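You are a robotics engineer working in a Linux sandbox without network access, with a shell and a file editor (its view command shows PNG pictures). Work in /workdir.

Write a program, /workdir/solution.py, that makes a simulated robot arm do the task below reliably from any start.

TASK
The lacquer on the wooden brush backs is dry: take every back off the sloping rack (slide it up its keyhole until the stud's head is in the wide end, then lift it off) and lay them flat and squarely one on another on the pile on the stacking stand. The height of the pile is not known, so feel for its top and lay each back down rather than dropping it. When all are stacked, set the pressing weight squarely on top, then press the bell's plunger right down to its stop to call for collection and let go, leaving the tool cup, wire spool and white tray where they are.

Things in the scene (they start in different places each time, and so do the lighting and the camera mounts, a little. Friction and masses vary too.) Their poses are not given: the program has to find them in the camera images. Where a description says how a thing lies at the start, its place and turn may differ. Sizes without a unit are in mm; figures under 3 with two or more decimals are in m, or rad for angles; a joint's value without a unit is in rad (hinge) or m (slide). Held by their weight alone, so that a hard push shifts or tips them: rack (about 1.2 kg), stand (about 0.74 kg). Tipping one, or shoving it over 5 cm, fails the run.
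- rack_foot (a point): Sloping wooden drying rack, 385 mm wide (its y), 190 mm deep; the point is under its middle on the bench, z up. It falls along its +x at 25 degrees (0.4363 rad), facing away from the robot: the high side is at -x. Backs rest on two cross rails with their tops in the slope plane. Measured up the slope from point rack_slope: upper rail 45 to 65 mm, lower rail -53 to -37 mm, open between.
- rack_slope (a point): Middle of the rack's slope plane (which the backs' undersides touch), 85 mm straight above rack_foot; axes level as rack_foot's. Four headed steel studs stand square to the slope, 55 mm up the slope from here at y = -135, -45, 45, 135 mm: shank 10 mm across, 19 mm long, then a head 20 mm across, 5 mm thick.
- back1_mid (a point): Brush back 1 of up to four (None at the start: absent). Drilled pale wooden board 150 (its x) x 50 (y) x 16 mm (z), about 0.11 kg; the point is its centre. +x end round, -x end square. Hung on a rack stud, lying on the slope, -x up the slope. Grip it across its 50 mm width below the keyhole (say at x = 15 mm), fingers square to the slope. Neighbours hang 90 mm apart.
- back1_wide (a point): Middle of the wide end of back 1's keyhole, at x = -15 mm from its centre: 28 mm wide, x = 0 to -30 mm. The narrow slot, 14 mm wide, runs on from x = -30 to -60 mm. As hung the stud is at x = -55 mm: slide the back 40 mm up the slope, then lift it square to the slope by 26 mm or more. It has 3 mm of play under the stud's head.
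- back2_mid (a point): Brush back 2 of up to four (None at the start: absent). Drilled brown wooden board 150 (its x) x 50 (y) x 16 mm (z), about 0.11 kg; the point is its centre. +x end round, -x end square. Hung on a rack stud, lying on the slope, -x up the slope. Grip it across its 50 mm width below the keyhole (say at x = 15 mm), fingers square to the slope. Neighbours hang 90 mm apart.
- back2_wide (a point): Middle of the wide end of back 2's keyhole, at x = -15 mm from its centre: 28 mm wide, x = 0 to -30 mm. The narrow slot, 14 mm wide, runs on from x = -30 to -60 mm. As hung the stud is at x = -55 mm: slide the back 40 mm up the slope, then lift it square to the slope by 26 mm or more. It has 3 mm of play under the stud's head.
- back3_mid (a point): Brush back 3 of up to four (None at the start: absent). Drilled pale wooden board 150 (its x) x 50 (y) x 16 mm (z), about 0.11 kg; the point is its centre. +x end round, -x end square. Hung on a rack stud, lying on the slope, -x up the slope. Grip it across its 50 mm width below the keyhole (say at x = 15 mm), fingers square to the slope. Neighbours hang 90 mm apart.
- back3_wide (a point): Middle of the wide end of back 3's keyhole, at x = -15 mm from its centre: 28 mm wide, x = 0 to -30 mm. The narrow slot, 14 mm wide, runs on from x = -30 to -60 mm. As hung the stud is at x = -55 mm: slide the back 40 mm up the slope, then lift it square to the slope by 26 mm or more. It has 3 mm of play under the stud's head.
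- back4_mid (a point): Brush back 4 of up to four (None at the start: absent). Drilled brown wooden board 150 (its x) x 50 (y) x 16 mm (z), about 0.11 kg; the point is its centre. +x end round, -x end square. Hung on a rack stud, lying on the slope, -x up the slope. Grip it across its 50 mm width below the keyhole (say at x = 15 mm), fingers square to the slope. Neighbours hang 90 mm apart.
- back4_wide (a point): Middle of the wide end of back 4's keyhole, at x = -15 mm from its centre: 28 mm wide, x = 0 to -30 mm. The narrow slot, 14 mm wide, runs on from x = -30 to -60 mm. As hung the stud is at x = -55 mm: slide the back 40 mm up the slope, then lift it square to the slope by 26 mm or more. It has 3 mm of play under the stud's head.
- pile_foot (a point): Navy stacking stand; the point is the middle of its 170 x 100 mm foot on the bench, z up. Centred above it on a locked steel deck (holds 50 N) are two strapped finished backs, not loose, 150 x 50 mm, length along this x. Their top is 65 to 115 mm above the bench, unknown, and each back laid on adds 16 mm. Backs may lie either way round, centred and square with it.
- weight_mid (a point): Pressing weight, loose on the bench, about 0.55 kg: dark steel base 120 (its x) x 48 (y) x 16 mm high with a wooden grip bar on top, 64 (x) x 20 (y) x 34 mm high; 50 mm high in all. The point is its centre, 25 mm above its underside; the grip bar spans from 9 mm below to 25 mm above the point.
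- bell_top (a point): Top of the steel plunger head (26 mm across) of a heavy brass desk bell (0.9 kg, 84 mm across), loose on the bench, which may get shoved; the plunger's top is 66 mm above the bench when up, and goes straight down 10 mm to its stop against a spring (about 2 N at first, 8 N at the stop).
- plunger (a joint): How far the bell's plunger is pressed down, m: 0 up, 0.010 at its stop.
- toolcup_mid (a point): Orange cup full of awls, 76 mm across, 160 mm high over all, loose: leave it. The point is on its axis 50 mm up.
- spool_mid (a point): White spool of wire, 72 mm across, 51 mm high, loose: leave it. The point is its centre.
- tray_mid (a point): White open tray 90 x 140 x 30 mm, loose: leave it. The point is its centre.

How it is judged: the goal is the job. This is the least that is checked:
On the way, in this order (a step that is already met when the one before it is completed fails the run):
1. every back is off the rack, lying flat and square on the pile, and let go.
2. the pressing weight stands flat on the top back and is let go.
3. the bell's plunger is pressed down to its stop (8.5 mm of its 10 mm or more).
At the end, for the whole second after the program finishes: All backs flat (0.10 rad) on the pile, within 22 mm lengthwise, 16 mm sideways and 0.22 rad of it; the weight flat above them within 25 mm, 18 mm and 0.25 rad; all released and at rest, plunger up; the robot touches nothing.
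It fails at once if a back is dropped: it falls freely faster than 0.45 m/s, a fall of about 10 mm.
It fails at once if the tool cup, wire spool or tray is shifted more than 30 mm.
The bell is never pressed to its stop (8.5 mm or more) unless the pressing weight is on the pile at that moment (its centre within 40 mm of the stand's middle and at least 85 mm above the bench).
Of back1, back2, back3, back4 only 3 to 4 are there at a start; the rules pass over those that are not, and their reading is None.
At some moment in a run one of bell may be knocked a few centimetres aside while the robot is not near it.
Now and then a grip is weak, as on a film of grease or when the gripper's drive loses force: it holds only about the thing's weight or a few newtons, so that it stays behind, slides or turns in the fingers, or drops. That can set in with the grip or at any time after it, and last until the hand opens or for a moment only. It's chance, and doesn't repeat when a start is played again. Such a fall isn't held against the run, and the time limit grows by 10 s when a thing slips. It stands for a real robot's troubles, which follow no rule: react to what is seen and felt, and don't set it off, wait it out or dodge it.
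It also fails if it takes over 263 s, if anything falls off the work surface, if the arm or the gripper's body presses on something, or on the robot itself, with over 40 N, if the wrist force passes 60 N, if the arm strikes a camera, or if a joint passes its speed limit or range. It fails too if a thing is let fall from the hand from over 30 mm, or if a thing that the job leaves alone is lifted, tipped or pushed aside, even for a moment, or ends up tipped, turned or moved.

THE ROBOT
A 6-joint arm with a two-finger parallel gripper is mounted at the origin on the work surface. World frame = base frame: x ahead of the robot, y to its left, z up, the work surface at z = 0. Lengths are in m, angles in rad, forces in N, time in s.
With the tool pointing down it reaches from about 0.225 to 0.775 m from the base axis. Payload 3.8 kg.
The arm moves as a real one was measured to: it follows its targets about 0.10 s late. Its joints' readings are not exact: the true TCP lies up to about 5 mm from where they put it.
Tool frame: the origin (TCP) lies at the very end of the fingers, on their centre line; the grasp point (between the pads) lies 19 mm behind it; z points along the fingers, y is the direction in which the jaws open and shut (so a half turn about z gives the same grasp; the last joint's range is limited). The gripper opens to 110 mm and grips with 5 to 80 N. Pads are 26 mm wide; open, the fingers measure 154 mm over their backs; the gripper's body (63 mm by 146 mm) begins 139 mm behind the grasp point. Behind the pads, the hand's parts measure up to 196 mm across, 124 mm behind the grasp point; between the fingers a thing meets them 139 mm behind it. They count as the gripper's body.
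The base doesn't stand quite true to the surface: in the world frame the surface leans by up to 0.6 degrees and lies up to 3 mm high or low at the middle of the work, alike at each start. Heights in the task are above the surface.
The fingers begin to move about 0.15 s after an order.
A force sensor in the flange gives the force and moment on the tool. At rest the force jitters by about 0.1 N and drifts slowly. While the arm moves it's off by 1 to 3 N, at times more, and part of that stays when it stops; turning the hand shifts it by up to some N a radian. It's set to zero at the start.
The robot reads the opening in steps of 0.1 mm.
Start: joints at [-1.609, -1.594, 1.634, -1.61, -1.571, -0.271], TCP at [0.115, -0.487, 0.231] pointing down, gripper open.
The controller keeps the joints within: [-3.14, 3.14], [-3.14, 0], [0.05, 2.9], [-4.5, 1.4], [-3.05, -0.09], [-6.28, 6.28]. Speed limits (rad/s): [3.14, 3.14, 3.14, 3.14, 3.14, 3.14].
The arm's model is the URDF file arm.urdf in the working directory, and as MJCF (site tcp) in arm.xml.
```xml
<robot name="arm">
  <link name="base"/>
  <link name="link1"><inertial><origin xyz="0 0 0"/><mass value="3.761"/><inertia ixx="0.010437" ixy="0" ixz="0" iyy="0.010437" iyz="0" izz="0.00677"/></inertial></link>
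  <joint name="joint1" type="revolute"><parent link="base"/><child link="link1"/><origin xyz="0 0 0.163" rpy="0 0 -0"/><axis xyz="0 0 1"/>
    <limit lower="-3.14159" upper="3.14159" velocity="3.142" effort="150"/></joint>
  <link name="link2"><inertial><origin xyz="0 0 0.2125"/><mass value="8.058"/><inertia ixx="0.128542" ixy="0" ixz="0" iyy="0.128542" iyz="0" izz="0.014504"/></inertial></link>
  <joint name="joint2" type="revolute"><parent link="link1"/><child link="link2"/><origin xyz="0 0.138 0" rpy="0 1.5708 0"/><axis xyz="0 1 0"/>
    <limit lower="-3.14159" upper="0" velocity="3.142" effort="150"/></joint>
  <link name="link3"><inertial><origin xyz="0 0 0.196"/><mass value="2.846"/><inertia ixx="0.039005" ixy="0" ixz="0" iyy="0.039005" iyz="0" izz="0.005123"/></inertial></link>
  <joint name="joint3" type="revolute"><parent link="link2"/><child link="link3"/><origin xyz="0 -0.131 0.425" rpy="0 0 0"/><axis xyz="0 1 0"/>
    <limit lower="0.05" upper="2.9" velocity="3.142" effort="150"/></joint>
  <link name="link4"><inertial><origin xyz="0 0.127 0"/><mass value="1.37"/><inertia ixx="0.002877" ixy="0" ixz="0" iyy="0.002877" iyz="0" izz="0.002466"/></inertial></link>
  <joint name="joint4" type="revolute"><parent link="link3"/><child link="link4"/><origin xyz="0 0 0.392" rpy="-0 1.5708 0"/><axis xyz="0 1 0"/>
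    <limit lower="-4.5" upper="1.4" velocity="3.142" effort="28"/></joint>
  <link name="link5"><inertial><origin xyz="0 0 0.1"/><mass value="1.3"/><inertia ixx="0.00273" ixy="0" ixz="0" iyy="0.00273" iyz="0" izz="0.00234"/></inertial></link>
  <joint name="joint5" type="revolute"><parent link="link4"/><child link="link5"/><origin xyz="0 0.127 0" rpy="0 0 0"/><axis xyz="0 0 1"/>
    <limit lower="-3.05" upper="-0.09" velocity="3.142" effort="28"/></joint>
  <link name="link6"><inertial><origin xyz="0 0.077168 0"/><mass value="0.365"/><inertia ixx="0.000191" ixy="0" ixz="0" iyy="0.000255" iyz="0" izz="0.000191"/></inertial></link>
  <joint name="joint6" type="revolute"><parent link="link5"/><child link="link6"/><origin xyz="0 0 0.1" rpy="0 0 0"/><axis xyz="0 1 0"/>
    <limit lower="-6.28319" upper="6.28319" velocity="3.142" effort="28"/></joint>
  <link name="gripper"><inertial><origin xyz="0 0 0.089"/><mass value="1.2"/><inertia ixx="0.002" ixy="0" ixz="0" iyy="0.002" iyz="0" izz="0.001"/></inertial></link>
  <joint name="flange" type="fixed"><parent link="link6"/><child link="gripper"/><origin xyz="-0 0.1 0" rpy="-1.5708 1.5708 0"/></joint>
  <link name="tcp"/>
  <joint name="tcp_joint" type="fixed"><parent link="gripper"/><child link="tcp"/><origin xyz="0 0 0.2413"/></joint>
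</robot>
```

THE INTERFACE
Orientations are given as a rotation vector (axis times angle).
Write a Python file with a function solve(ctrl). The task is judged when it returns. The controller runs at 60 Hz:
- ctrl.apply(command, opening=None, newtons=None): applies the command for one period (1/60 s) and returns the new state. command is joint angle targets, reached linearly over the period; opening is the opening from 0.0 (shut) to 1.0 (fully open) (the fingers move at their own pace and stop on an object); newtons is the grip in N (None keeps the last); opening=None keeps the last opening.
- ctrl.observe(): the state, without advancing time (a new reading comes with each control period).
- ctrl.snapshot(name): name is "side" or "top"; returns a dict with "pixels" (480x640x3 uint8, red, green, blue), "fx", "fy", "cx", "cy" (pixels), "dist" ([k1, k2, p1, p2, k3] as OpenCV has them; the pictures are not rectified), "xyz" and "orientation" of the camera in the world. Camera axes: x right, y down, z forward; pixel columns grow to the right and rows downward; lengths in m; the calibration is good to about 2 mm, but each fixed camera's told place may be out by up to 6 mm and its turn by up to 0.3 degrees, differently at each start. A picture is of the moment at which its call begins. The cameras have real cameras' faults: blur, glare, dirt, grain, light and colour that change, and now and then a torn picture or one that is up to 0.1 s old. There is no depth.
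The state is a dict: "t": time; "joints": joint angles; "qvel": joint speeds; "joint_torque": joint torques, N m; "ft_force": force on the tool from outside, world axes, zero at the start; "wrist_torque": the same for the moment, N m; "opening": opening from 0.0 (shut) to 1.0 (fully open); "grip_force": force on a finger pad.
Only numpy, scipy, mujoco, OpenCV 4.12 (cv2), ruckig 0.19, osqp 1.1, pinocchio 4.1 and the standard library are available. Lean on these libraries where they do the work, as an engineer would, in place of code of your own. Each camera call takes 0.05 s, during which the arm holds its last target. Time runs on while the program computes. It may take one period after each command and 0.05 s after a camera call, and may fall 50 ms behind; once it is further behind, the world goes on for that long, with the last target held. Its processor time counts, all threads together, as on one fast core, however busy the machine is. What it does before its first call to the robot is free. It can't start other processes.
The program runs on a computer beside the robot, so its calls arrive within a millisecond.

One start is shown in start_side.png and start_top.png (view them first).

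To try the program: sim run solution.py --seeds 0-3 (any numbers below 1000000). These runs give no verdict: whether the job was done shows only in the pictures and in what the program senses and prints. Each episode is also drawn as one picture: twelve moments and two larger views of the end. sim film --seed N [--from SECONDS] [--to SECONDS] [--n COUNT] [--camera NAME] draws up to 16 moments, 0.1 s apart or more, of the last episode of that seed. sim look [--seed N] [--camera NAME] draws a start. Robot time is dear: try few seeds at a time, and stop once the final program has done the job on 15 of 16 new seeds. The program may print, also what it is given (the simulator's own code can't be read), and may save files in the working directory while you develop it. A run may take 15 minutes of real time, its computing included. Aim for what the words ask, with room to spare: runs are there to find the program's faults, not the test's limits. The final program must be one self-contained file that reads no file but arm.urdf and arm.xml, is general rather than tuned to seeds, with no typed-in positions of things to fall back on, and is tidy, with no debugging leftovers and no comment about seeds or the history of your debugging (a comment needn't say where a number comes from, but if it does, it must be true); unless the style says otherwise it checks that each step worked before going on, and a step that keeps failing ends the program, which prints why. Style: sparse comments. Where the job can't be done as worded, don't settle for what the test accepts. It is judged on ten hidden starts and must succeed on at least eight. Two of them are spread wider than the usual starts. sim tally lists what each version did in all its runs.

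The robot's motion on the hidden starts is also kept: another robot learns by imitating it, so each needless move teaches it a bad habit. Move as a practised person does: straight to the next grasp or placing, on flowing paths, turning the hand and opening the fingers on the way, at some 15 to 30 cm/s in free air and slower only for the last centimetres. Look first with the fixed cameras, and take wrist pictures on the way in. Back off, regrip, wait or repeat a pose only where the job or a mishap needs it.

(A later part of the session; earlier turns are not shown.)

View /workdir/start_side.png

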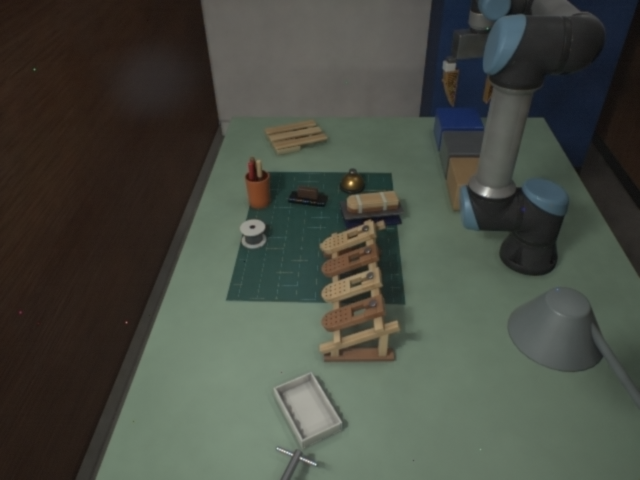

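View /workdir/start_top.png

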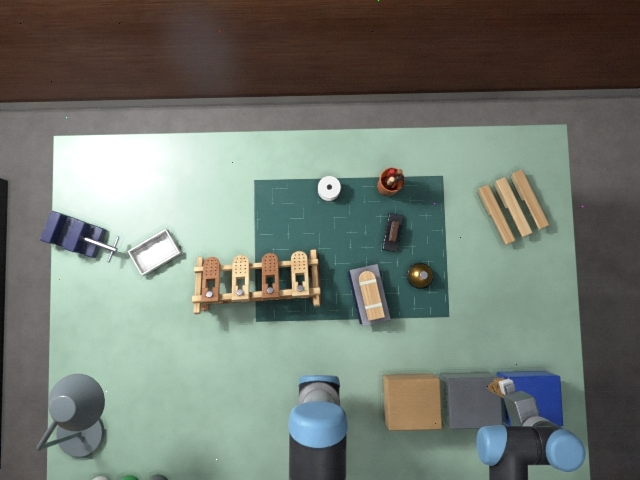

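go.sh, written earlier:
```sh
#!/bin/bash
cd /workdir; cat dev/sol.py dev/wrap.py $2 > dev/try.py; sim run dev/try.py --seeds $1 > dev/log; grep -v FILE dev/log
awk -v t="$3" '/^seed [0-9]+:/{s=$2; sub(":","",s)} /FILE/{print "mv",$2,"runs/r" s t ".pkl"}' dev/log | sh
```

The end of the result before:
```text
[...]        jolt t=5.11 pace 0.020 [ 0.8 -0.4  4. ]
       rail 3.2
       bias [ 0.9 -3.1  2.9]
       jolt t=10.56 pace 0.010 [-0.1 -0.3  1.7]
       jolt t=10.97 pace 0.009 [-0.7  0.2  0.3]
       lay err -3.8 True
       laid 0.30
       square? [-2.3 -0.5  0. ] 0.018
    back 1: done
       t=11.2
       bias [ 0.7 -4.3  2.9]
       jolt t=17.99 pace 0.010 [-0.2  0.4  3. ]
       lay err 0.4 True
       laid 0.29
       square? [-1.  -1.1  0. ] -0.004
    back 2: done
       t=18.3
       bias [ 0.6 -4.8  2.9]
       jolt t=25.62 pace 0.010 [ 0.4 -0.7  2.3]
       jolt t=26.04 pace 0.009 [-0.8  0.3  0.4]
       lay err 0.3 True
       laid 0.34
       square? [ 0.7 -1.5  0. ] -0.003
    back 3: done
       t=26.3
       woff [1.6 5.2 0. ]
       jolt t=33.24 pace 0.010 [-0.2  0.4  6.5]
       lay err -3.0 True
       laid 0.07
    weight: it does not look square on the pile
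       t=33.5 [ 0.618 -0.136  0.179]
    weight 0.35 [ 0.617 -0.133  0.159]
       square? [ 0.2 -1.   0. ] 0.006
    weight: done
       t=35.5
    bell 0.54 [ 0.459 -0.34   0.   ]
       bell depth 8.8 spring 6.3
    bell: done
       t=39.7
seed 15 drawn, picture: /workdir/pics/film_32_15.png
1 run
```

```bash
cd /workdir; cat > dev/lk.py <<'E'
import sys,pickle;sys.path.insert(0,'dev')
from sol import *
def crop(sh,shift,p,r,size):
    v=View(sh,shift);u=v.project(p);im=np.mean([x['pixels'] for x in sh],0).astype(np.float32)
    im=cv2.getRectSubPix(im,(2*r,2*r),tuple(map(float,u)))[:,:,::-1]
    im=np.clip(im*245/np.percentile(im,99),0,255).astype(np.uint8)
    return cv2.resize(im,(size,size),interpolation=cv2.INTER_CUBIC)
if __name__=='__main__':
  r=int(sys.argv[1]);ims=[]
  for a in sys.argv[2:]:
    n,i=a.split(':');L=pickle.load(open(f'runs/r{n}.pkl','rb'))[2][int(i)];sc=L['scene']
    p=sc['pile'][:3,3]+[0,0,.04] if r<60 else (sc['pile'][:3,3]+sc['rack'][:3,3])/2
    im=np.vstack([crop(L['shots'][k::2],sc['shifts'][c],p,r,380) for k,c in enumerate(('top','side'))]);cv2.putText(im,a+' t=%.1f'%L['t'],(5,18),0,.6,(0,0,255),2);ims.append(im)
  while len(ims)>4 and len(ims)%4: ims.append(ims[0]*0)
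  cv2.imwrite('dev/z1.png',np.vstack([np.hstack(ims[i:i+4]) for i in range(0,len(ims),4)]))
E
python3 dev/lk.py 48 8:4 8:-1 9:1 9:8 9:-1 15:3 15:4 15:-1; python3 dev/dump.py runs/r9.pkl 45.3 46.6 2
```

View /workdir/dev/z1.png

```text
45.31 [-0.25  0.2   0.39] [ 0.01  0.   -0.  ] 48.0 0.0 [ 538.86 -399.09   33.76]
45.34 [-0.43 -0.16  0.49] [ 0.01  0.   -0.  ] 48.0 0.0 [ 538.88 -399.12   31.73]
45.38 [-0.49  0.04  0.67] [ 0.01  0.   -0.03] 48.0 0.0 [ 538.89 -399.13   29.78]
45.41 [ 0.04 -0.2   0.85] [0.01 0.   0.  ] 48.0 0.0 [ 538.89 -399.14   27.97]
45.44 [ 0.05 -0.09  0.17] [0.01 0.01 0.  ] 48.0 0.0 [ 538.91 -399.16   26.39]
45.48 [-0.32  0.2  -0.05] [ 0.01  0.01 -0.01] 48.0 0.0 [ 538.88 -399.11   24.99]
45.51 [ 0.17 -0.49  0.67] [0.01 0.02 0.  ] 48.0 0.0 [ 538.85 -399.1    23.94]
45.54 [0.09 0.02 0.93] [ 0.02  0.01 -0.01] 48.0 0.0 [ 538.83 -399.08   23.19]
45.58 [ 0.16 -0.72  0.56] [0.03 0.02 0.  ] 48.0 0.3 [ 538.84 -399.08   22.74]
45.61 [ 0.3  -0.52 -0.89] [0.1  0.11 0.01] 48.0 0.8 [ 538.87 -399.13   22.53]
45.64 [ 0.37 -0.71 -1.92] [0.14 0.18 0.03] 48.0 1.0 [ 538.9  -399.16   22.46]
45.67 [ 0.39 -1.06 -1.9 ] [0.16 0.23 0.03] 48.0 1.0 [ 538.92 -399.19   22.47]
45.71 [ 0.33 -0.97 -2.08] [0.19 0.23 0.02] 48.0 1.0 [ 538.94 -399.19   22.45]
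45.74 [ 0.07 -1.18 -1.81] [0.34 0.17 0.01] 47.6 1.0 [ 538.93 -399.2    22.47]
45.77 [-0.32 -1.57 -1.89] [0.46 0.06 0.  ] 46.3 1.0 [ 538.88 -399.25   22.46]
45.81 [-0.19 -1.42 -2.  ] [0.44 0.01 0.01] 44.5 0.9 [ 538.86 -399.3    22.48]
45.84 [-0.27 -1.65 -1.73] [0.41 0.01 0.  ] 42.4 0.9 [ 538.87 -399.32   22.49]
45.88 [-0.62 -1.68 -1.77] [0.42 0.02 0.  ] 40.1 0.9 [ 538.86 -399.32   22.48]
45.91 [-0.41 -1.94 -1.93] [0.41 0.   0.01] 37.9 0.9 [ 538.86 -399.33   22.49]
45.94 [-0.41 -1.4  -1.82] [0.4  0.01 0.01] 35.6 0.9 [ 538.85 -399.33   22.49]
45.98 [-0.51 -1.09 -1.97] [ 0.32 -0.    0.01] 33.3 1.0 [ 538.87 -399.32   22.49]
46.01 [-0.73 -1.55 -2.43] [ 0.31 -0.06  0.  ] 30.9 1.7 [ 538.8  -399.36   22.49]
46.04 [-0.49 -1.19 -1.88] [0.3  0.01 0.  ] 28.6 1.6 [ 538.82 -399.39   22.51]
46.08 [-0.28 -1.35 -1.75] [ 0.34  0.02 -0.01] 26.3 1.8 [ 538.83 -399.36   22.5 ]
46.11 [-0.47 -1.64 -1.51] [ 0.38  0.03 -0.01] 23.9 1.8 [ 538.83 -399.37   22.5 ]
46.14 [-0.02 -1.27 -1.89] [ 0.38  0.02 -0.  ] 21.6 1.8 [ 538.83 -399.36   22.5 ]
46.17 [-0.09  3.22 -1.25] [-0.71  0.04  0.01] 19.4 10.8 [ 538.85 -399.35   22.49]
46.21 [-0.46 -0.55 -1.41] [ 0.21 -0.06  0.  ] 17.9 40.6 [ 538.93 -399.32   22.49]
46.24 [-0.41 -0.4  -1.44] [ 0.21 -0.05  0.01] 17.9 40.5 [ 538.93 -399.32   22.5 ]
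46.27 [-0.42 -0.52 -1.52] [ 0.22 -0.07  0.  ] 17.9 40.5 [ 538.93 -399.32   22.5 ]
46.31 [-0.38 -0.57 -1.68] [ 0.21 -0.05  0.  ] 17.9 40.5 [ 538.94 -399.33   22.51]
46.34 [-0.42 -0.52 -1.44] [ 0.21 -0.07 -0.01] 17.9 40.5 [ 538.93 -399.33   22.5 ]
46.38 [-0.93 -0.2  -0.41] [ 0.14 -0.23 -0.01] 17.9 40.5 [ 538.93 -399.33   22.53]
46.41 [-1.34  0.1   2.07] [-0.04 -0.31 -0.01] 17.9 40.4 [ 538.92 -399.29   22.58]
46.44 [-0.83 -0.34  6.2 ] [-0.04 -0.12  0.01] 17.9 40.3 [ 538.81 -399.15   22.69]
46.48 [-0.04 -0.21  7.99] [ 0.04  0.03 -0.01] 17.9 40.3 [ 538.61 -398.87   22.96]
46.51 [-0.01 -0.21  8.34] [ 0.03  0.01 -0.01] 17.9 40.3 [ 538.48 -398.71   23.77]
46.54 [-0.29 -0.    7.76] [ 0.02  0.   -0.01] 17.9 40.3 [ 538.42 -398.63   25.21]
46.58 [-0.21 -0.07  7.8 ] [ 0.02 -0.03 -0.01] 17.9 40.3 [ 538.41 -398.61   27.27]
```

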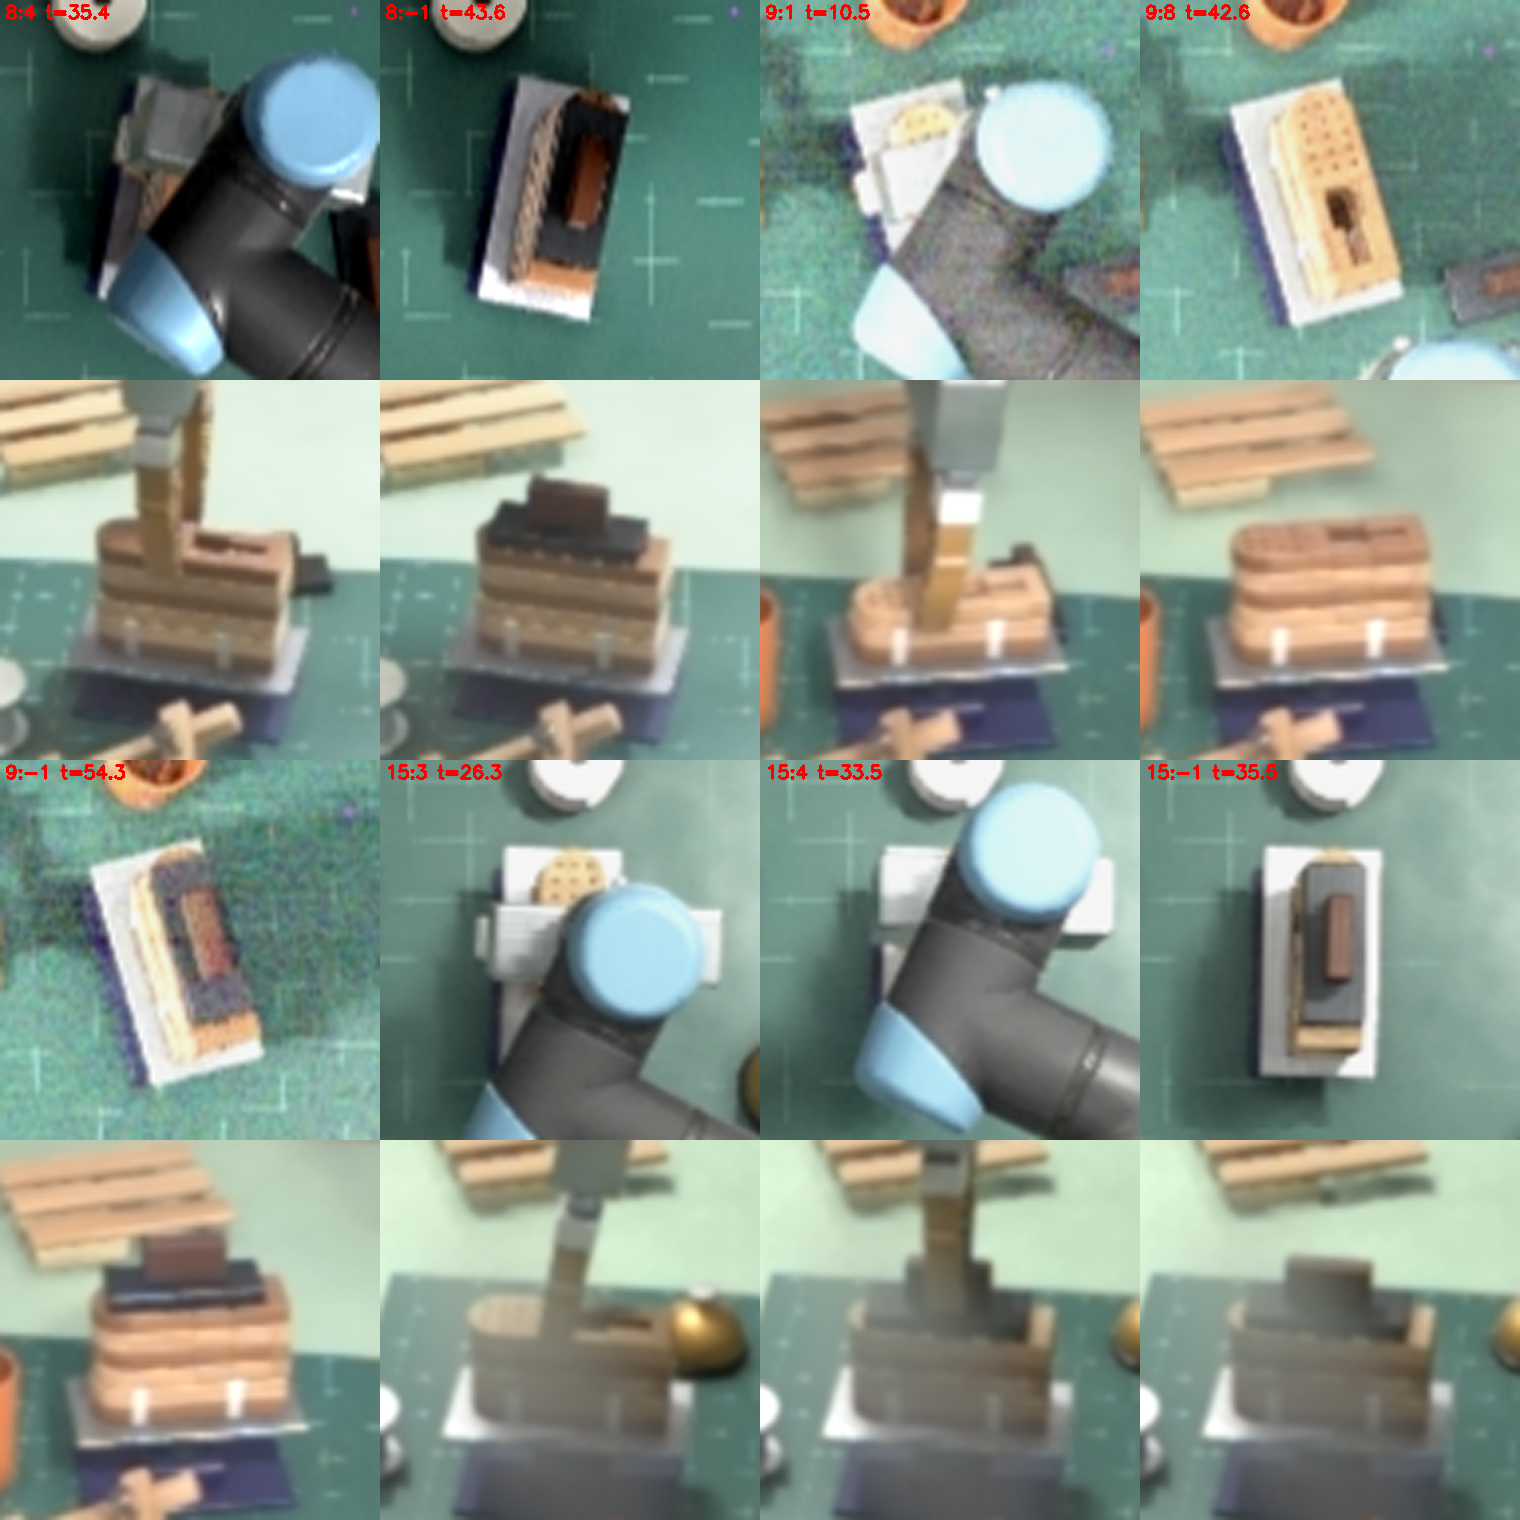

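```bash
cd /workdir; PYTHONPATH=dev python3 - <<'E'
from ed import Ed
e=Ed()
e.rep('''        self.rail_felt = False
        self.pile_error = None  # the same for the height of the pile, once felt
''','''        self.doubt = np.diag([0.004, 0.005, 0.003]) ** 2
        self.rail_felt = False
        self.pile_bias = None  # the same for the height of the pile, once felt
        self.views = []
''')
e.rep('''    def run(self):''','''    def learn(self, direction, error, spread):
        """Kalman update of the bias from a touch that came `error` further along `direction`."""
        gain = self.doubt @ direction / (direction @ self.doubt @ direction + spread ** 2)
        self.bias = self.bias + gain * error
        self.doubt = self.doubt - np.outer(gain, direction @ self.doubt)
        print("   learn", direction.round(1), round(error * 1e3, 1), (self.bias * 1e3).round(1))  # DEV

    def run(self):''')
e.rep('        print("   rail %.1f" % (error * 1e3))  # DEV\n','')
e.rep("self.bias += error * normal","self.learn(normal, error, 0.0003)")
e.span("        self.bias += arm.grip","    def pick_up",'''        across = seat[:3, 1]
        off = arm.grip(BACK_WIDTH, 20.0, 1.5) @ across
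        centred = moved(arm.target, off * across)
        slid = moved(seat @ pose(STUD_X - WIDE_X, 0, 0.0005) @ held, (centred - back @ held)[:3, 3])
        if np.allclose(back, seat):
            self.learn(across, off, 0.001)
        return held, [(centred, SLOW), (slid, 0.07), (moved(slid, 0.009 * seat[:3, 2]), SLOW),
                      (moved(slid, 0.038 * seat[:3, 2]), 0.1)]

''')
e.rep("top = moved(self.aim(scene.pile_top()), (self.pile_error or 0.0) * UP)","rise = self.bias[2] if self.pile_bias is None else self.pile_bias\n        top = moved(scene.pile_top(), [*self.bias[:2], rise])")
e.rep("        if self.pile_error is None:","        if self.pile_bias is None:")
e.rep("0.016), 0.006,","0.016), 0.007,")
e.rep("0.016, 0.004, 0.008","0.016, 0.004, 0.011")
e.rep("rise = -relative(start","lift = -relative(start");e.rep("if rise < 0.026","if lift < 0.026");e.rep("pose(z=rise)","pose(z=lift)")
e.rep("abs(error) > 0.007","abs(error) > 0.009")
e.rep("        self.pile_error = (self.pile_error or 0.0) + error\n","        if self.pile_bias is None:\n            self.pile_bias = rise + error\n            self.learn(UP, error, 0.0025)\n")
e.span("    def check_laid","    def stack_back",'''    def check_laid(self, shape, T):
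        """The jaws fix all but its lengthwise place, and that the side camera sees past the hand."""
        self.views = self.scene.look()
        side, screens = self.views[1:], self.scene.screens() + self.arm.boxes()
        scores = [best_fit(shape, [T @ pose(x)], side, SIDEWAYS, screens)[0] for x in np.arange(-3, 4) * 0.007]
        print("   laid", np.round(scores, 2))  # DEV
        if max(scores) > max(max(scores[2:5]) + 0.03, SEEN):
            raise Mishap("it does not look square on the pile")

''')
e.span("SLIDING, PLANAR","\n\n\ndef fit","SIDEWAYS, SLIDING, PLANAR, LEVEL, FREE = (\n    np.eye(6)[list(rows)] for rows in ((1,), (0, 1), (0, 1, 5), (0, 1, 2, 5), range(6)))")
e.rep("BACK, laid, scene.look())","BACK, laid)");e.rep("WEIGHT, laid, scene.look())","WEIGHT, laid)")
e.rep("pose(z=0.023)","pose(z=0.026)")
e.span("        off = arm.grip(BAR","        laid = self.lay(relative(scene.w",'''        across = grasp[:3, 1]
        self.learn(across, np.clip(arm.grip(BAR_WIDTH, 30.0, 7.0) @ across, -0.008, 0.008), 0.003)
''')
e.span("    def look_at","    def safe_height",'''    def look_at(self, points, count):
        """Views in which the top camera sees the points, from the spot least out of the way."""
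        arm, eye = self.arm, self.scene.first_views[0].eye
        if hidden(points, eye, arm.boxes()).any():
            here, height = arm.target, self.safe_height()
            level = pose(yaw=heading(here @ DOWN)) @ DOWN
            ends = np.array([here[:2, 3], points.mean(0)[:2]])
            spots = [moved(level, [r * np.cos(a), r * np.sin(a), height])
                     for r, a in product(np.arange(0.3, 0.7, 0.04), np.arange(-1.3, 0.7, 0.09))]
            spots.sort(key=lambda T: np.linalg.norm(T[:2, 3] - ends, axis=1) @ (1, 1.3))
            spot = next((T for T in spots if not hidden(points, eye, arm.boxes(T)).any()), spots[-1])
            clear = here @ pose(z=-np.clip(height - here[2, 3], 0, 0.03))
            if not arm.move((clear, NEAR), (arm.eased(at_height(clear, height)), FAST), (spot, FAST)):
                raise Mishap("bumped into something while standing aside")
            arm.wait(0.1)
        return self.scene.look(count), arm.boxes()

''')
e.rep("return max(OVER_CUP, self.scene.pile_top()[2, 3] + WEIGHT_HEIGHT + 0.015)","return max(OVER_CUP + 0.02, self.scene.pile_top()[2, 3] + WEIGHT_HEIGHT + 0.025)")
e.rep("OVER_RACK, OVER_CUP, OVER_ALL = 0.165, 0.18, 0.26","OVER_RACK, OVER_CUP = 0.165, 0.18")
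e.span("        reach = 0.1 if again","        head = self.aim",'''        weight = WEIGHT.boxes_at(scene.pile_top())
        arm.pinch_above = scene.pile_top()[2, 3] + WEIGHT_HEIGHT + 0.008
        # The bell may have been knocked aside, so it is found anew at the last moment.
        if again or not scene.find_bell(self.views, arm.boxes() + weight):
            ring = np.c_[arc(0, 0, 0.11 if again else 0.05), np.full(12, 0.02)]
            views, screens = self.look_at(transform(scene.bell, np.r_[ring, ring / 2]), 3 if again else 1)
            if not scene.find_bell(views, screens + weight):
                raise Mishap("it is not in sight")
''')
e.rep("        arm.pinch_above = self.safe_height() - 0.012\n","")
e.span("        score, T = best_fit(BELL","    def is_square",'''        screens = self.screens() + list(screens)
        score, T = best_fit(BELL, guesses, views, SLIDING, screens)
        print("bell %.2f" % score, T[:3, 3].round(3), views[0].visible(BELL, T, screens).mean().round(2))  # DEV
        if score < SEEN + 0.06 or views[0].visible(BELL, T, screens).mean() < 0.5:
            return False
        self.bell = T
        return True

''')
e.rep("        self.find_bell(views)\n","        if not self.find_bell(views):\n            raise Failure(\"cannot make out the bell\")\n")
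e.rep("def hand_shape","@lru_cache\ndef hand_shape");e.rep("from itertools","from functools import lru_cache\nfrom itertools")
e.save()
E
python3 dev/dump.py runs/r8.pkl 41.2 41.45;  dev/go.sh 30-39 | grep -v 'jolt.*pace 0.0[012]' | grep -v "done$"
```

```text
41.20 [-8.29  1.68  5.34] [ 0.02  0.03 -0.12] 17.7 40.0 [ 573.48 -231.36  171.24]
41.22 [-8.48  1.61  5.21] [ 0.01  0.01 -0.12] 17.7 40.0 [ 573.49 -231.36  171.09]
41.23 [-8.22  1.71  5.27] [ 0.01  0.02 -0.1 ] 17.7 40.0 [ 573.48 -231.35  170.93]
41.25 [-8.18  2.07  5.62] [ 0.02  0.01 -0.1 ] 17.7 40.0 [ 573.48 -231.36  170.74]
41.27 [-8.8   1.57  5.84] [ 0.01  0.02 -0.11] 17.7 40.0 [ 573.48 -231.35  170.59]
41.28 [-8.04  2.05  1.05] [-0.11  0.22 -0.1 ] 17.7 40.0 [ 573.49 -231.36  170.44]
41.30 [-7.42  2.51  0.  ] [-0.14  0.39 -0.11] 17.7 40.0 [ 573.54 -231.38  170.37]
41.32 [-7.48  2.44 -0.97] [-0.17  0.41 -0.12] 17.7 40.0 [ 573.6  -231.42  170.36]
41.33 [-7.48  2.27 -2.06] [-0.19  0.45 -0.11] 17.7 40.0 [ 573.63 -231.44  170.31]
41.35 [-7.32  2.51 -2.15] [-0.18  0.47 -0.11] 17.7 40.0 [ 573.65 -231.44  170.34]
41.37 [-7.67  2.14 -1.41] [-0.12  0.37 -0.11] 17.7 40.0 [ 573.63 -231.42  170.33]
41.38 [-7.86  2.03 -0.75] [-0.08  0.3  -0.12] 17.7 40.0 [ 573.61 -231.42  170.35]
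41.40 [-8.24  1.82 -0.54] [-0.05  0.24 -0.11] 17.7 40.0 [ 573.62 -231.43  170.35]
41.42 [-8.23  1.82 -0.28] [-0.04  0.22 -0.12] 17.7 40.0 [ 573.61 -231.42  170.35]
41.43 [-8.08  2.01 -0.15] [-0.02  0.19 -0.1 ] 17.7 40.0 [ 573.6  -231.41  170.36]
41.45 [-8.3   2.03 -0.25] [-0.04  0.18 -0.13] 17.7 40.0 [ 573.61 -231.41  170.36]
seed 30: ran (50.58 s, 0.68 s of it while the program computed)
  peaks (forces smoothed over 0.04 s; joint_speed as a share of its limit): {'wrist_N': 15.03, 'joint_speed': 0.31}
  printed:
    weight 0.31 [ 0.604 -0.391  0.   ]
    bell 0.52 [ 0.468 -0.383  0.   ] 1.0
       learn [0.4 0.  0.9] 1.7 [1.1 0.1 1.3]
       learn [-0.  1.  0.] 3.5 [1.  3.5 1.3]
       lay err -10.8 True
    back 1: the pile was not felt at the height expected
       t=12.3 [ 0.519 -0.238  0.071]
    back seat 0.55 [ 0.507 -0.243  0.077]
       square? [-0.9 -0.   0. ] -0.002
       t=13.9
       learn [-0.  1.  0.] 0.6 [1.  3.7 1.3]
       lay err -2.8 True
       learn [0. 0. 1.] -2.8 [2.7 3.8 0.5]
       laid [0.29 0.34 0.39 0.46 0.41 0.39 0.35]
       t=22.5
       learn [-0.  1.  0.] 0.0 [2.7 3.8 0.5]
       lay err 0.4 True
       laid [0.26 0.3  0.34 0.42 0.38 0.37 0.36]
       t=30.1
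       learn [-0.  1.  0.] 0.0 [2.7 3.8 0.5]
       lay err 0.6 True
       laid [0.28 0.33 0.37 0.46 0.42 0.39 0.37]
       t=38.2
       learn [0.5 0.9 0. ] -3.1 [1.4 3.7 1.1]
       lay err -6.2 True
       laid [ 0.04  0.06  0.09  0.14  0.11  0.02 -0.02]
       t=44.6
    bell 0.53 [ 0.468 -0.382  0.   ] 0.48
    bell 0.63 [ 0.468 -0.382  0.   ] 1.0
       bell depth 8.3 spring 6.5
       t=49.2
seed 31: stopped at 40.55 s: the program stopped with an error, or used up its computing time (40.55 s, 0.75 s of it while the program computed)
  peaks (forces smoothed over 0.04 s; joint_speed as a share of its limit): {'wrist_N': 17.86, 'joint_speed': 0.44}
  printed:
    Traceback (most recent call last):
      File "/workdir/dev/try.py", line 953, in solve
        try: job.run()
             ~~~~~~~^^
      File "/workdir/dev/try.py", line 737, in run
        self.attempt("bell", self.ring_bell)
        ~~~~~~~~~~~~^^^^^^^^^^^^^^^^^^^^^^^^
      File "/workdir/dev/try.py", line 742, in attempt
        step(again=tries > 0)
        ~~~~^^^^^^^^^^^^^^^^^
      File "/workdir/dev/try.py", line 912, in ring_bell
        if again or not scene.find_bell(self.views, arm.boxes() + weight):
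                        ~~~~~~~~~~~~~~~^^^^^^^^^^^^^^^^^^^^^^^^^^^^^^^^^^
      File "/workdir/dev/try.py", line 485, in find_bell
        guesses = candidates(BELL, views[0], 0, 0.012, [0.0], 4, allowed)
                                   ~~~~~^^^
    IndexError: list index out of range
    weight 0.33 [ 0.398 -0.301  0.   ]
    bell 0.47 [ 0.649 -0.252  0.   ] 1.0
       learn [ 0.4 -0.   0.9] 0.0 [ 0. -0.  0.]
       learn [0. 1. 0.] 0.0 [ 0. -0.  0.]
       jolt t=9.68 pace 0.030 [0.  0.1 1.4]
       lay err 28.2 True
    back 1: the pile was not felt at the height expected
       t=10.8 [ 0.543 -0.134  0.097]
    back seat 0.33 [ 0.532 -0.134  0.066]
       square? [-1.4  0.2  0. ] 0.111
       t=12.3
       learn [0. 1. 0.] 0.0 [ 0. -0.  0.]
       jolt t=19.38 pace 0.030 [ 0.1 -0.   1.9]
       lay err 28.3 True
    back 2: the pile was not felt at the height expected
       t=20.5 [ 0.543 -0.134  0.113]
    back seat 0.43 [ 0.533 -0.139  0.082]
       square? [-0.3 -4.8  0. ] 0.002
       t=22.0
       learn [0. 1. 0.] 0.0 [ 0. -0.  0.]
       jolt t=29.64 pace 0.030 [0.2 0.1 3.9]
       lay err 28.5 True
    back 3: the pile was not felt at the height expected
       t=30.3 [ 0.542 -0.134  0.13 ]
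    back seat 0.40 [ 0.533 -0.14   0.098]
       square? [-0.5 -5.7  0. ] 0.007
       t=31.8
       learn [0.9 0.5 0. ] -1.4 [-0.8 -0.   0.4]
       jolt t=38.27 pace 0.030 [-0.2  0.5  4.7]
       lay err 24.1 True
    weight: the pile was not felt at the height expected
       t=38.9 [ 0.532 -0.134  0.164]
    weight 0.36 [ 0.534 -0.139  0.114]
       square? [ 0.9 -5.   0. ] 0.013
       t=40.2
seed 32: ran (45.76 s, 0.66 s of it while the program computed)
  peaks (forces smoothed over 0.04 s; joint_speed as a share of its limit): {'wrist_N': 15.88, 'joint_speed': 0.46}
  printed:
    weight 0.47 [ 0.403 -0.267  0.   ]
    bell 0.53 [ 0.596 -0.377  0.   ] 1.0
       learn [ 0.4 -0.   0.9] 0.6 [ 0.4 -0.   0.5]
       jolt t=5.46 pace 0.030 [-1.5  0.4 -4.9]
    back 1: the fingers met something beside the back
       t=5.5 [0.536 0.205 0.067]
    back seat 0.50 [0.495 0.206 0.085]
       square? [114.4 289.2  12.8] -0.246
       lay err -2.2 True
       learn [0. 0. 1.] -2.2 [ 1.7 -0.2 -0.2]
       laid [0.27 0.31 0.37 0.39 0.33 0.29 0.23]
       t=16.2
       learn [0.1 1.  0. ] -10.3 [  1.2 -10.   -0.2]
       lay err 0.5 True
       laid [0.25 0.28 0.33 0.35 0.29 0.26 0.19]
       t=24.6
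       learn [0.1 1.  0. ] -1.7 [  1.2 -10.9  -0.2]
       lay err 1.0 True
       laid [0.26 0.31 0.36 0.42 0.35 0.3  0.25]
       t=33.5
       learn [0.9 0.5 0. ] 0.0 [  1.2 -10.9  -0.2]
       lay err -4.0 True
       laid [0.12 0.18 0.22 0.34 0.26 0.18 0.04]
       t=40.6
    bell 0.50 [ 0.578 -0.332  0.   ] 1.0
       bell depth 5.1 spring 6.4
       t=44.4
seed 33: ran (37.47 s, 0.52 s of it while the program computed)
  peaks (forces smoothed over 0.04 s; joint_speed as a share of its limit): {'wrist_N': 17.42, 'joint_speed': 0.3}
  printed:
    weight 0.31 [ 0.315 -0.319  0.   ]
    bell 0.50 [ 0.497 -0.433  0.   ] 1.0
       learn [ 0.4 -0.   0.9] 3.3 [ 2.1 -0.3  2.6]
       learn [0.1 1.  0. ] -0.6 [ 2.1 -0.9  2.6]
       lay err 1.1 True
       learn [0. 0. 1.] 1.1 [ 1.5 -0.8  2.9]
       laid [0.23 0.26 0.31 0.34 0.28 0.24 0.2 ]
       t=9.9
       learn [0.1 1.  0. ] -0.6 [ 1.4 -1.1  2.9]
       lay err 0.6 True
       laid [0.28 0.31 0.36 0.4  0.33 0.29 0.24]
       t=17.3
       learn [0.1 1.  0. ] -0.6 [ 1.4 -1.3  2.9]
       lay err 1.1 True
       laid [0.24 0.27 0.32 0.35 0.29 0.24 0.2 ]
       t=25.2
       learn [0.9 0.5 0. ] 2.6 [ 2.6 -1.4  2.3]
       lay err -1.0 True
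       laid [0.04 0.14 0.24 0.25 0.16 0.11 0.06]
       t=31.3
    bell 0.36 [ 0.542 -0.439  0.   ] 0.15
    bell 0.64 [ 0.543 -0.439  0.   ] 0.98
       bell depth 6.6 spring 6.3
       t=36.1
seed 34: ran (43.27 s, 0.87 s of it while the program computed)
  peaks (forces smoothed over 0.04 s; joint_speed as a share of its limit): {'wrist_N': 16.23, 'joint_speed': 0.42}
  printed:
    weight 0.43 [ 0.381 -0.446  0.   ]
    bell 0.51 [ 0.577 -0.378  0.   ] 1.0
       learn [0.4 0.  0.9] 2.2 [1.4 0.1 1.7]
       jolt t=5.08 pace 0.030 [-1.1  0.1 -4.2]
    back 1: the fingers met something beside the back
       t=5.1 [0.508 0.057 0.069]
    back seat 0.55 [0.465 0.054 0.085]
       square? [ 12.7 207.4 -17. ] 0.134
       lay err -6.8 True
       learn [0. 0. 1.] -6.8 [ 5.5  0.5 -0.3]
       laid [0.27 0.31 0.34 0.42 0.36 0.32 0.28]
       t=14.7
       learn [-0.1  1.   0. ] 2.3 [ 5.4  2.7 -0.3]
       lay err 0.4 True
       laid [0.31 0.36 0.39 0.46 0.4  0.35 0.3 ]
       t=22.2
       learn [-0.1  1.   0. ] 0.0 [ 5.4  2.7 -0.3]
       lay err 1.2 True
       laid [0.27 0.33 0.37 0.46 0.39 0.35 0.31]
       t=30.7
       learn [-0.6  0.8  0. ] 6.6 [2.7 2.8 0.9]
       lay err -6.4 True
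       laid [0.   0.05 0.14 0.18 0.16 0.1  0.01]
       t=38.0
    bell 0.50 [ 0.577 -0.378  0.   ] 1.0
       bell depth 5.7 spring 6.3
       t=41.9
seed 35: ran (40.04 s, 0.84 s of it while the program computed)
  peaks (forces smoothed over 0.04 s; joint_speed as a share of its limit): {'wrist_N': 17.49, 'joint_speed': 0.38}
  printed:
    weight 0.49 [ 0.514 -0.465  0.   ]
    bell 0.51 [ 0.548 -0.341  0.   ] 1.0
       learn [0.4 0.1 0.9] 2.5 [1.6 0.4 2. ]
       learn [-0.2  1.   0. ] -1.2 [ 1.7 -0.7  2. ]
       lay err 0.5 True
       learn [0. 0. 1.] 0.5 [ 1.5 -0.8  2.1]
       laid [0.25 0.29 0.33 0.42 0.37 0.32 0.28]
       t=11.2
       learn [-0.2  1.   0. ] -0.6 [ 1.5 -1.   2.1]
       lay err 0.3 True
       laid [0.27 0.32 0.37 0.45 0.43 0.36 0.31]
       t=18.8
       learn [-0.2  1.   0. ] 0.0 [ 1.5 -1.   2.1]
       lay err 1.0 True
       laid [0.26 0.31 0.35 0.43 0.42 0.36 0.33]
       t=27.0
       learn [-0.1  1.   0. ] 2.0 [ 1.6 -1.   2.1]
       lay err -4.3 True
       laid [0.07 0.1  0.1  0.23 0.23 0.15 0.03]
       t=34.1
    bell 0.45 [ 0.548 -0.341  0.   ] 0.38
    bell 0.60 [ 0.548 -0.341  0.   ] 1.0
       bell depth 7.4 spring 6.1
       t=38.7
seed 36: ran (45.9 s, 0.85 s of it while the program computed)
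  peaks (forces smoothed over 0.04 s; joint_speed as a share of its limit): {'wrist_N': 14.52, 'joint_speed': 0.39}
  printed:
    weight 0.52 [ 0.559 -0.424  0.   ]
    bell 0.52 [ 0.413 -0.436  0.   ] 1.0
       learn [ 0.4 -0.   0.9] 2.4 [ 1.6 -0.1  1.9]
    back 1: the fingers met something beside the back
       t=4.7 [ 0.499 -0.066  0.069]
    back seat 0.53 [ 0.457 -0.065  0.085]
       square? [ 52.1 189.   10.7] -0.097
       lay err -4.1 True
       learn [0. 0. 1.] -4.1 [ 4.1 -0.2  0.7]
       laid [0.34 0.38 0.44 0.49 0.45 0.41 0.35]
       t=15.4
       learn [0. 1. 0.] 2.9 [4.2 2.6 0.7]
       lay err 1.2 True
       laid [0.28 0.33 0.39 0.43 0.39 0.36 0.32]
       t=23.7
       learn [0. 1. 0.] 0.0 [4.2 2.6 0.7]
       lay err -6.6 True
       laid [0.33 0.38 0.44 0.49 0.44 0.4  0.36]
       t=33.2
       learn [0.2 1.  0. ] 4.3 [4.7 2.8 0.5]
       lay err -5.7 True
       laid [0.05 0.12 0.24 0.36 0.23 0.12 0.06]
       t=40.1
    bell 0.42 [ 0.413 -0.436  0.   ] 0.23
    bell 0.58 [ 0.413 -0.436  0.   ] 1.0
       bell depth 7.0 spring 6.9
       t=44.5
seed 37: ran (50.29 s, 0.99 s of it while the program computed)
  peaks (forces smoothed over 0.04 s; joint_speed as a share of its limit): {'wrist_N': 14.34, 'joint_speed': 0.33}
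  printed:
    weight 0.42 [ 0.423 -0.41   0.   ]
    bell 0.51 [ 0.633 -0.339  0.   ] 1.0
       learn [0.4 0.  0.9] -0.7 [-0.5 -0.1 -0.6]
       learn [-0.1  1.   0. ] 0.0 [-0.5 -0.  -0.6]
       lay err -4.6 True
       learn [0. 0. 1.] -4.6 [ 2.3  0.2 -1.9]
       laid [0.19 0.24 0.28 0.34 0.29 0.25 0.21]
       t=11.3
       learn [-0.1  1.   0. ] 0.0 [ 2.3  0.2 -1.9]
       lay err -2.4 True
       laid [0.26 0.29 0.33 0.41 0.36 0.31 0.27]
       t=19.0
       learn [-0.1  1.   0. ] 0.0 [ 2.3  0.2 -1.9]
       lay err -2.1 True
       laid [0.22 0.26 0.3  0.38 0.32 0.27 0.22]
       t=27.0
       learn [-0.1  1.   0. ] -0.6 [ 2.3  0.1 -1.9]
       lay err -1.7 True
       laid [0.26 0.3  0.33 0.4  0.37 0.32 0.28]
       t=35.5
       learn [0.8 0.6 0. ] -5.5 [-0.3 -0.2 -0.7]
       lay err -10.4 True
    weight: the pile was not felt at the height expected
       t=43.2 [ 0.407 -0.127  0.168]
    weight 0.46 [ 0.403 -0.129  0.158]
       square? [-3.9 -1.7  0. ] 0.001
       t=44.4
    bell 0.50 [ 0.633 -0.339  0.   ] 1.0
       bell depth 6.4 spring 6.8
       t=49.0
seed 38: ran (39.47 s, 0.8 s of it while the program computed)
  peaks (forces smoothed over 0.04 s; joint_speed as a share of its limit): {'wrist_N': 19.0, 'joint_speed': 0.33}
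  printed:
    weight 0.45 [ 0.503 -0.269  0.   ]
    bell 0.52 [ 0.374 -0.455  0.   ] 1.0
       learn [0.4 0.  0.9] 0.6 [0.4 0.  0.5]
       learn [-0.  1.  0.] -3.0 [ 0.5 -2.8  0.5]
       lay err -2.1 True
       learn [0. 0. 1.] -2.1 [ 1.7 -2.7 -0.1]
       laid [0.26 0.31 0.36 0.44 0.39 0.34 0.29]
       t=11.3
       learn [-0.  1.  0.] -1.1 [ 1.8 -3.3 -0.1]
       lay err 0.9 True
       laid [0.24 0.29 0.33 0.41 0.37 0.34 0.3 ]
       t=19.3
       learn [-0.  1.  0.] -1.1 [ 1.8 -3.7 -0.1]
       lay err 1.3 True
       laid [0.29 0.35 0.4  0.49 0.45 0.42 0.4 ]
       t=27.6
       learn [0.2 1.  0. ] 0.8 [ 1.9 -3.6 -0.2]
       lay err -4.6 True
       laid [ 0.07  0.1   0.17  0.2   0.1   0.02 -0.04]
       t=34.0
    bell 0.55 [ 0.374 -0.455  0.   ] 1.0
       bell depth 4.5 spring 5.8
       t=38.2
seed 39: ran (47.98 s, 0.56 s of it while the program computed)
  peaks (forces smoothed over 0.04 s; joint_speed as a share of its limit): {'wrist_N': 16.64, 'joint_speed': 0.37}
  printed:
    weight 0.44 [ 0.493 -0.41   0.   ]
    bell 0.48 [ 0.336 -0.427  0.   ] 0.98
       learn [ 0.4 -0.   0.9] 0.8 [ 0.5 -0.   0.6]
       learn [0.1 1.  0. ] 3.0 [0.6 2.8 0.6]
       lay err -1.4 True
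       learn [0. 0. 1.] -1.4 [1.5 2.7 0.2]
       laid [0.28 0.31 0.37 0.41 0.36 0.31 0.25]
       t=11.3
       learn [0.1 1.  0. ] 0.0 [1.5 2.7 0.2]
       lay err 3.7 True
       laid [0.29 0.32 0.37 0.42 0.38 0.33 0.28]
       t=19.2
       learn [0.1 1.  0. ] 0.0 [1.5 2.7 0.2]
       lay err 0.7 True
       laid [0.29 0.32 0.36 0.42 0.37 0.32 0.26]
       t=26.9
       learn [0.1 1.  0. ] 0.0 [1.5 2.7 0.2]
       lay err 0.9 True
       laid [0.32 0.34 0.4  0.44 0.41 0.37 0.33]
       t=35.5
       learn [0.1 1.  0. ] 6.0 [1.4 2.9 0.2]
       lay err -5.7 True
       laid [-0.03  0.07  0.16  0.24  0.14  0.08  0.07]
       t=42.4
    bell 0.46 [ 0.336 -0.427  0.   ] 0.75
       bell depth 7.4 spring 6.5
       t=46.7
seed 30 drawn, picture: /workdir/pics/film_42_30.png
seed 31 drawn, picture: /workdir/pics/film_42_31.png
seed 32 drawn, picture: /workdir/pics/film_42_32.png
seed 33 drawn, picture: /workdir/pics/film_42_33.png
seed 34 drawn, picture: /workdir/pics/film_42_34.png
seed 35 drawn, picture: /workdir/pics/film_42_35.png
seed 36 drawn, picture: /workdir/pics/film_42_36.png
seed 37 drawn, picture: /workdir/pics/film_42_37.png
seed 38 drawn, picture: /workdir/pics/film_42_38.png
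seed 39 drawn, picture: /workdir/pics/film_42_39.png
10 run
```

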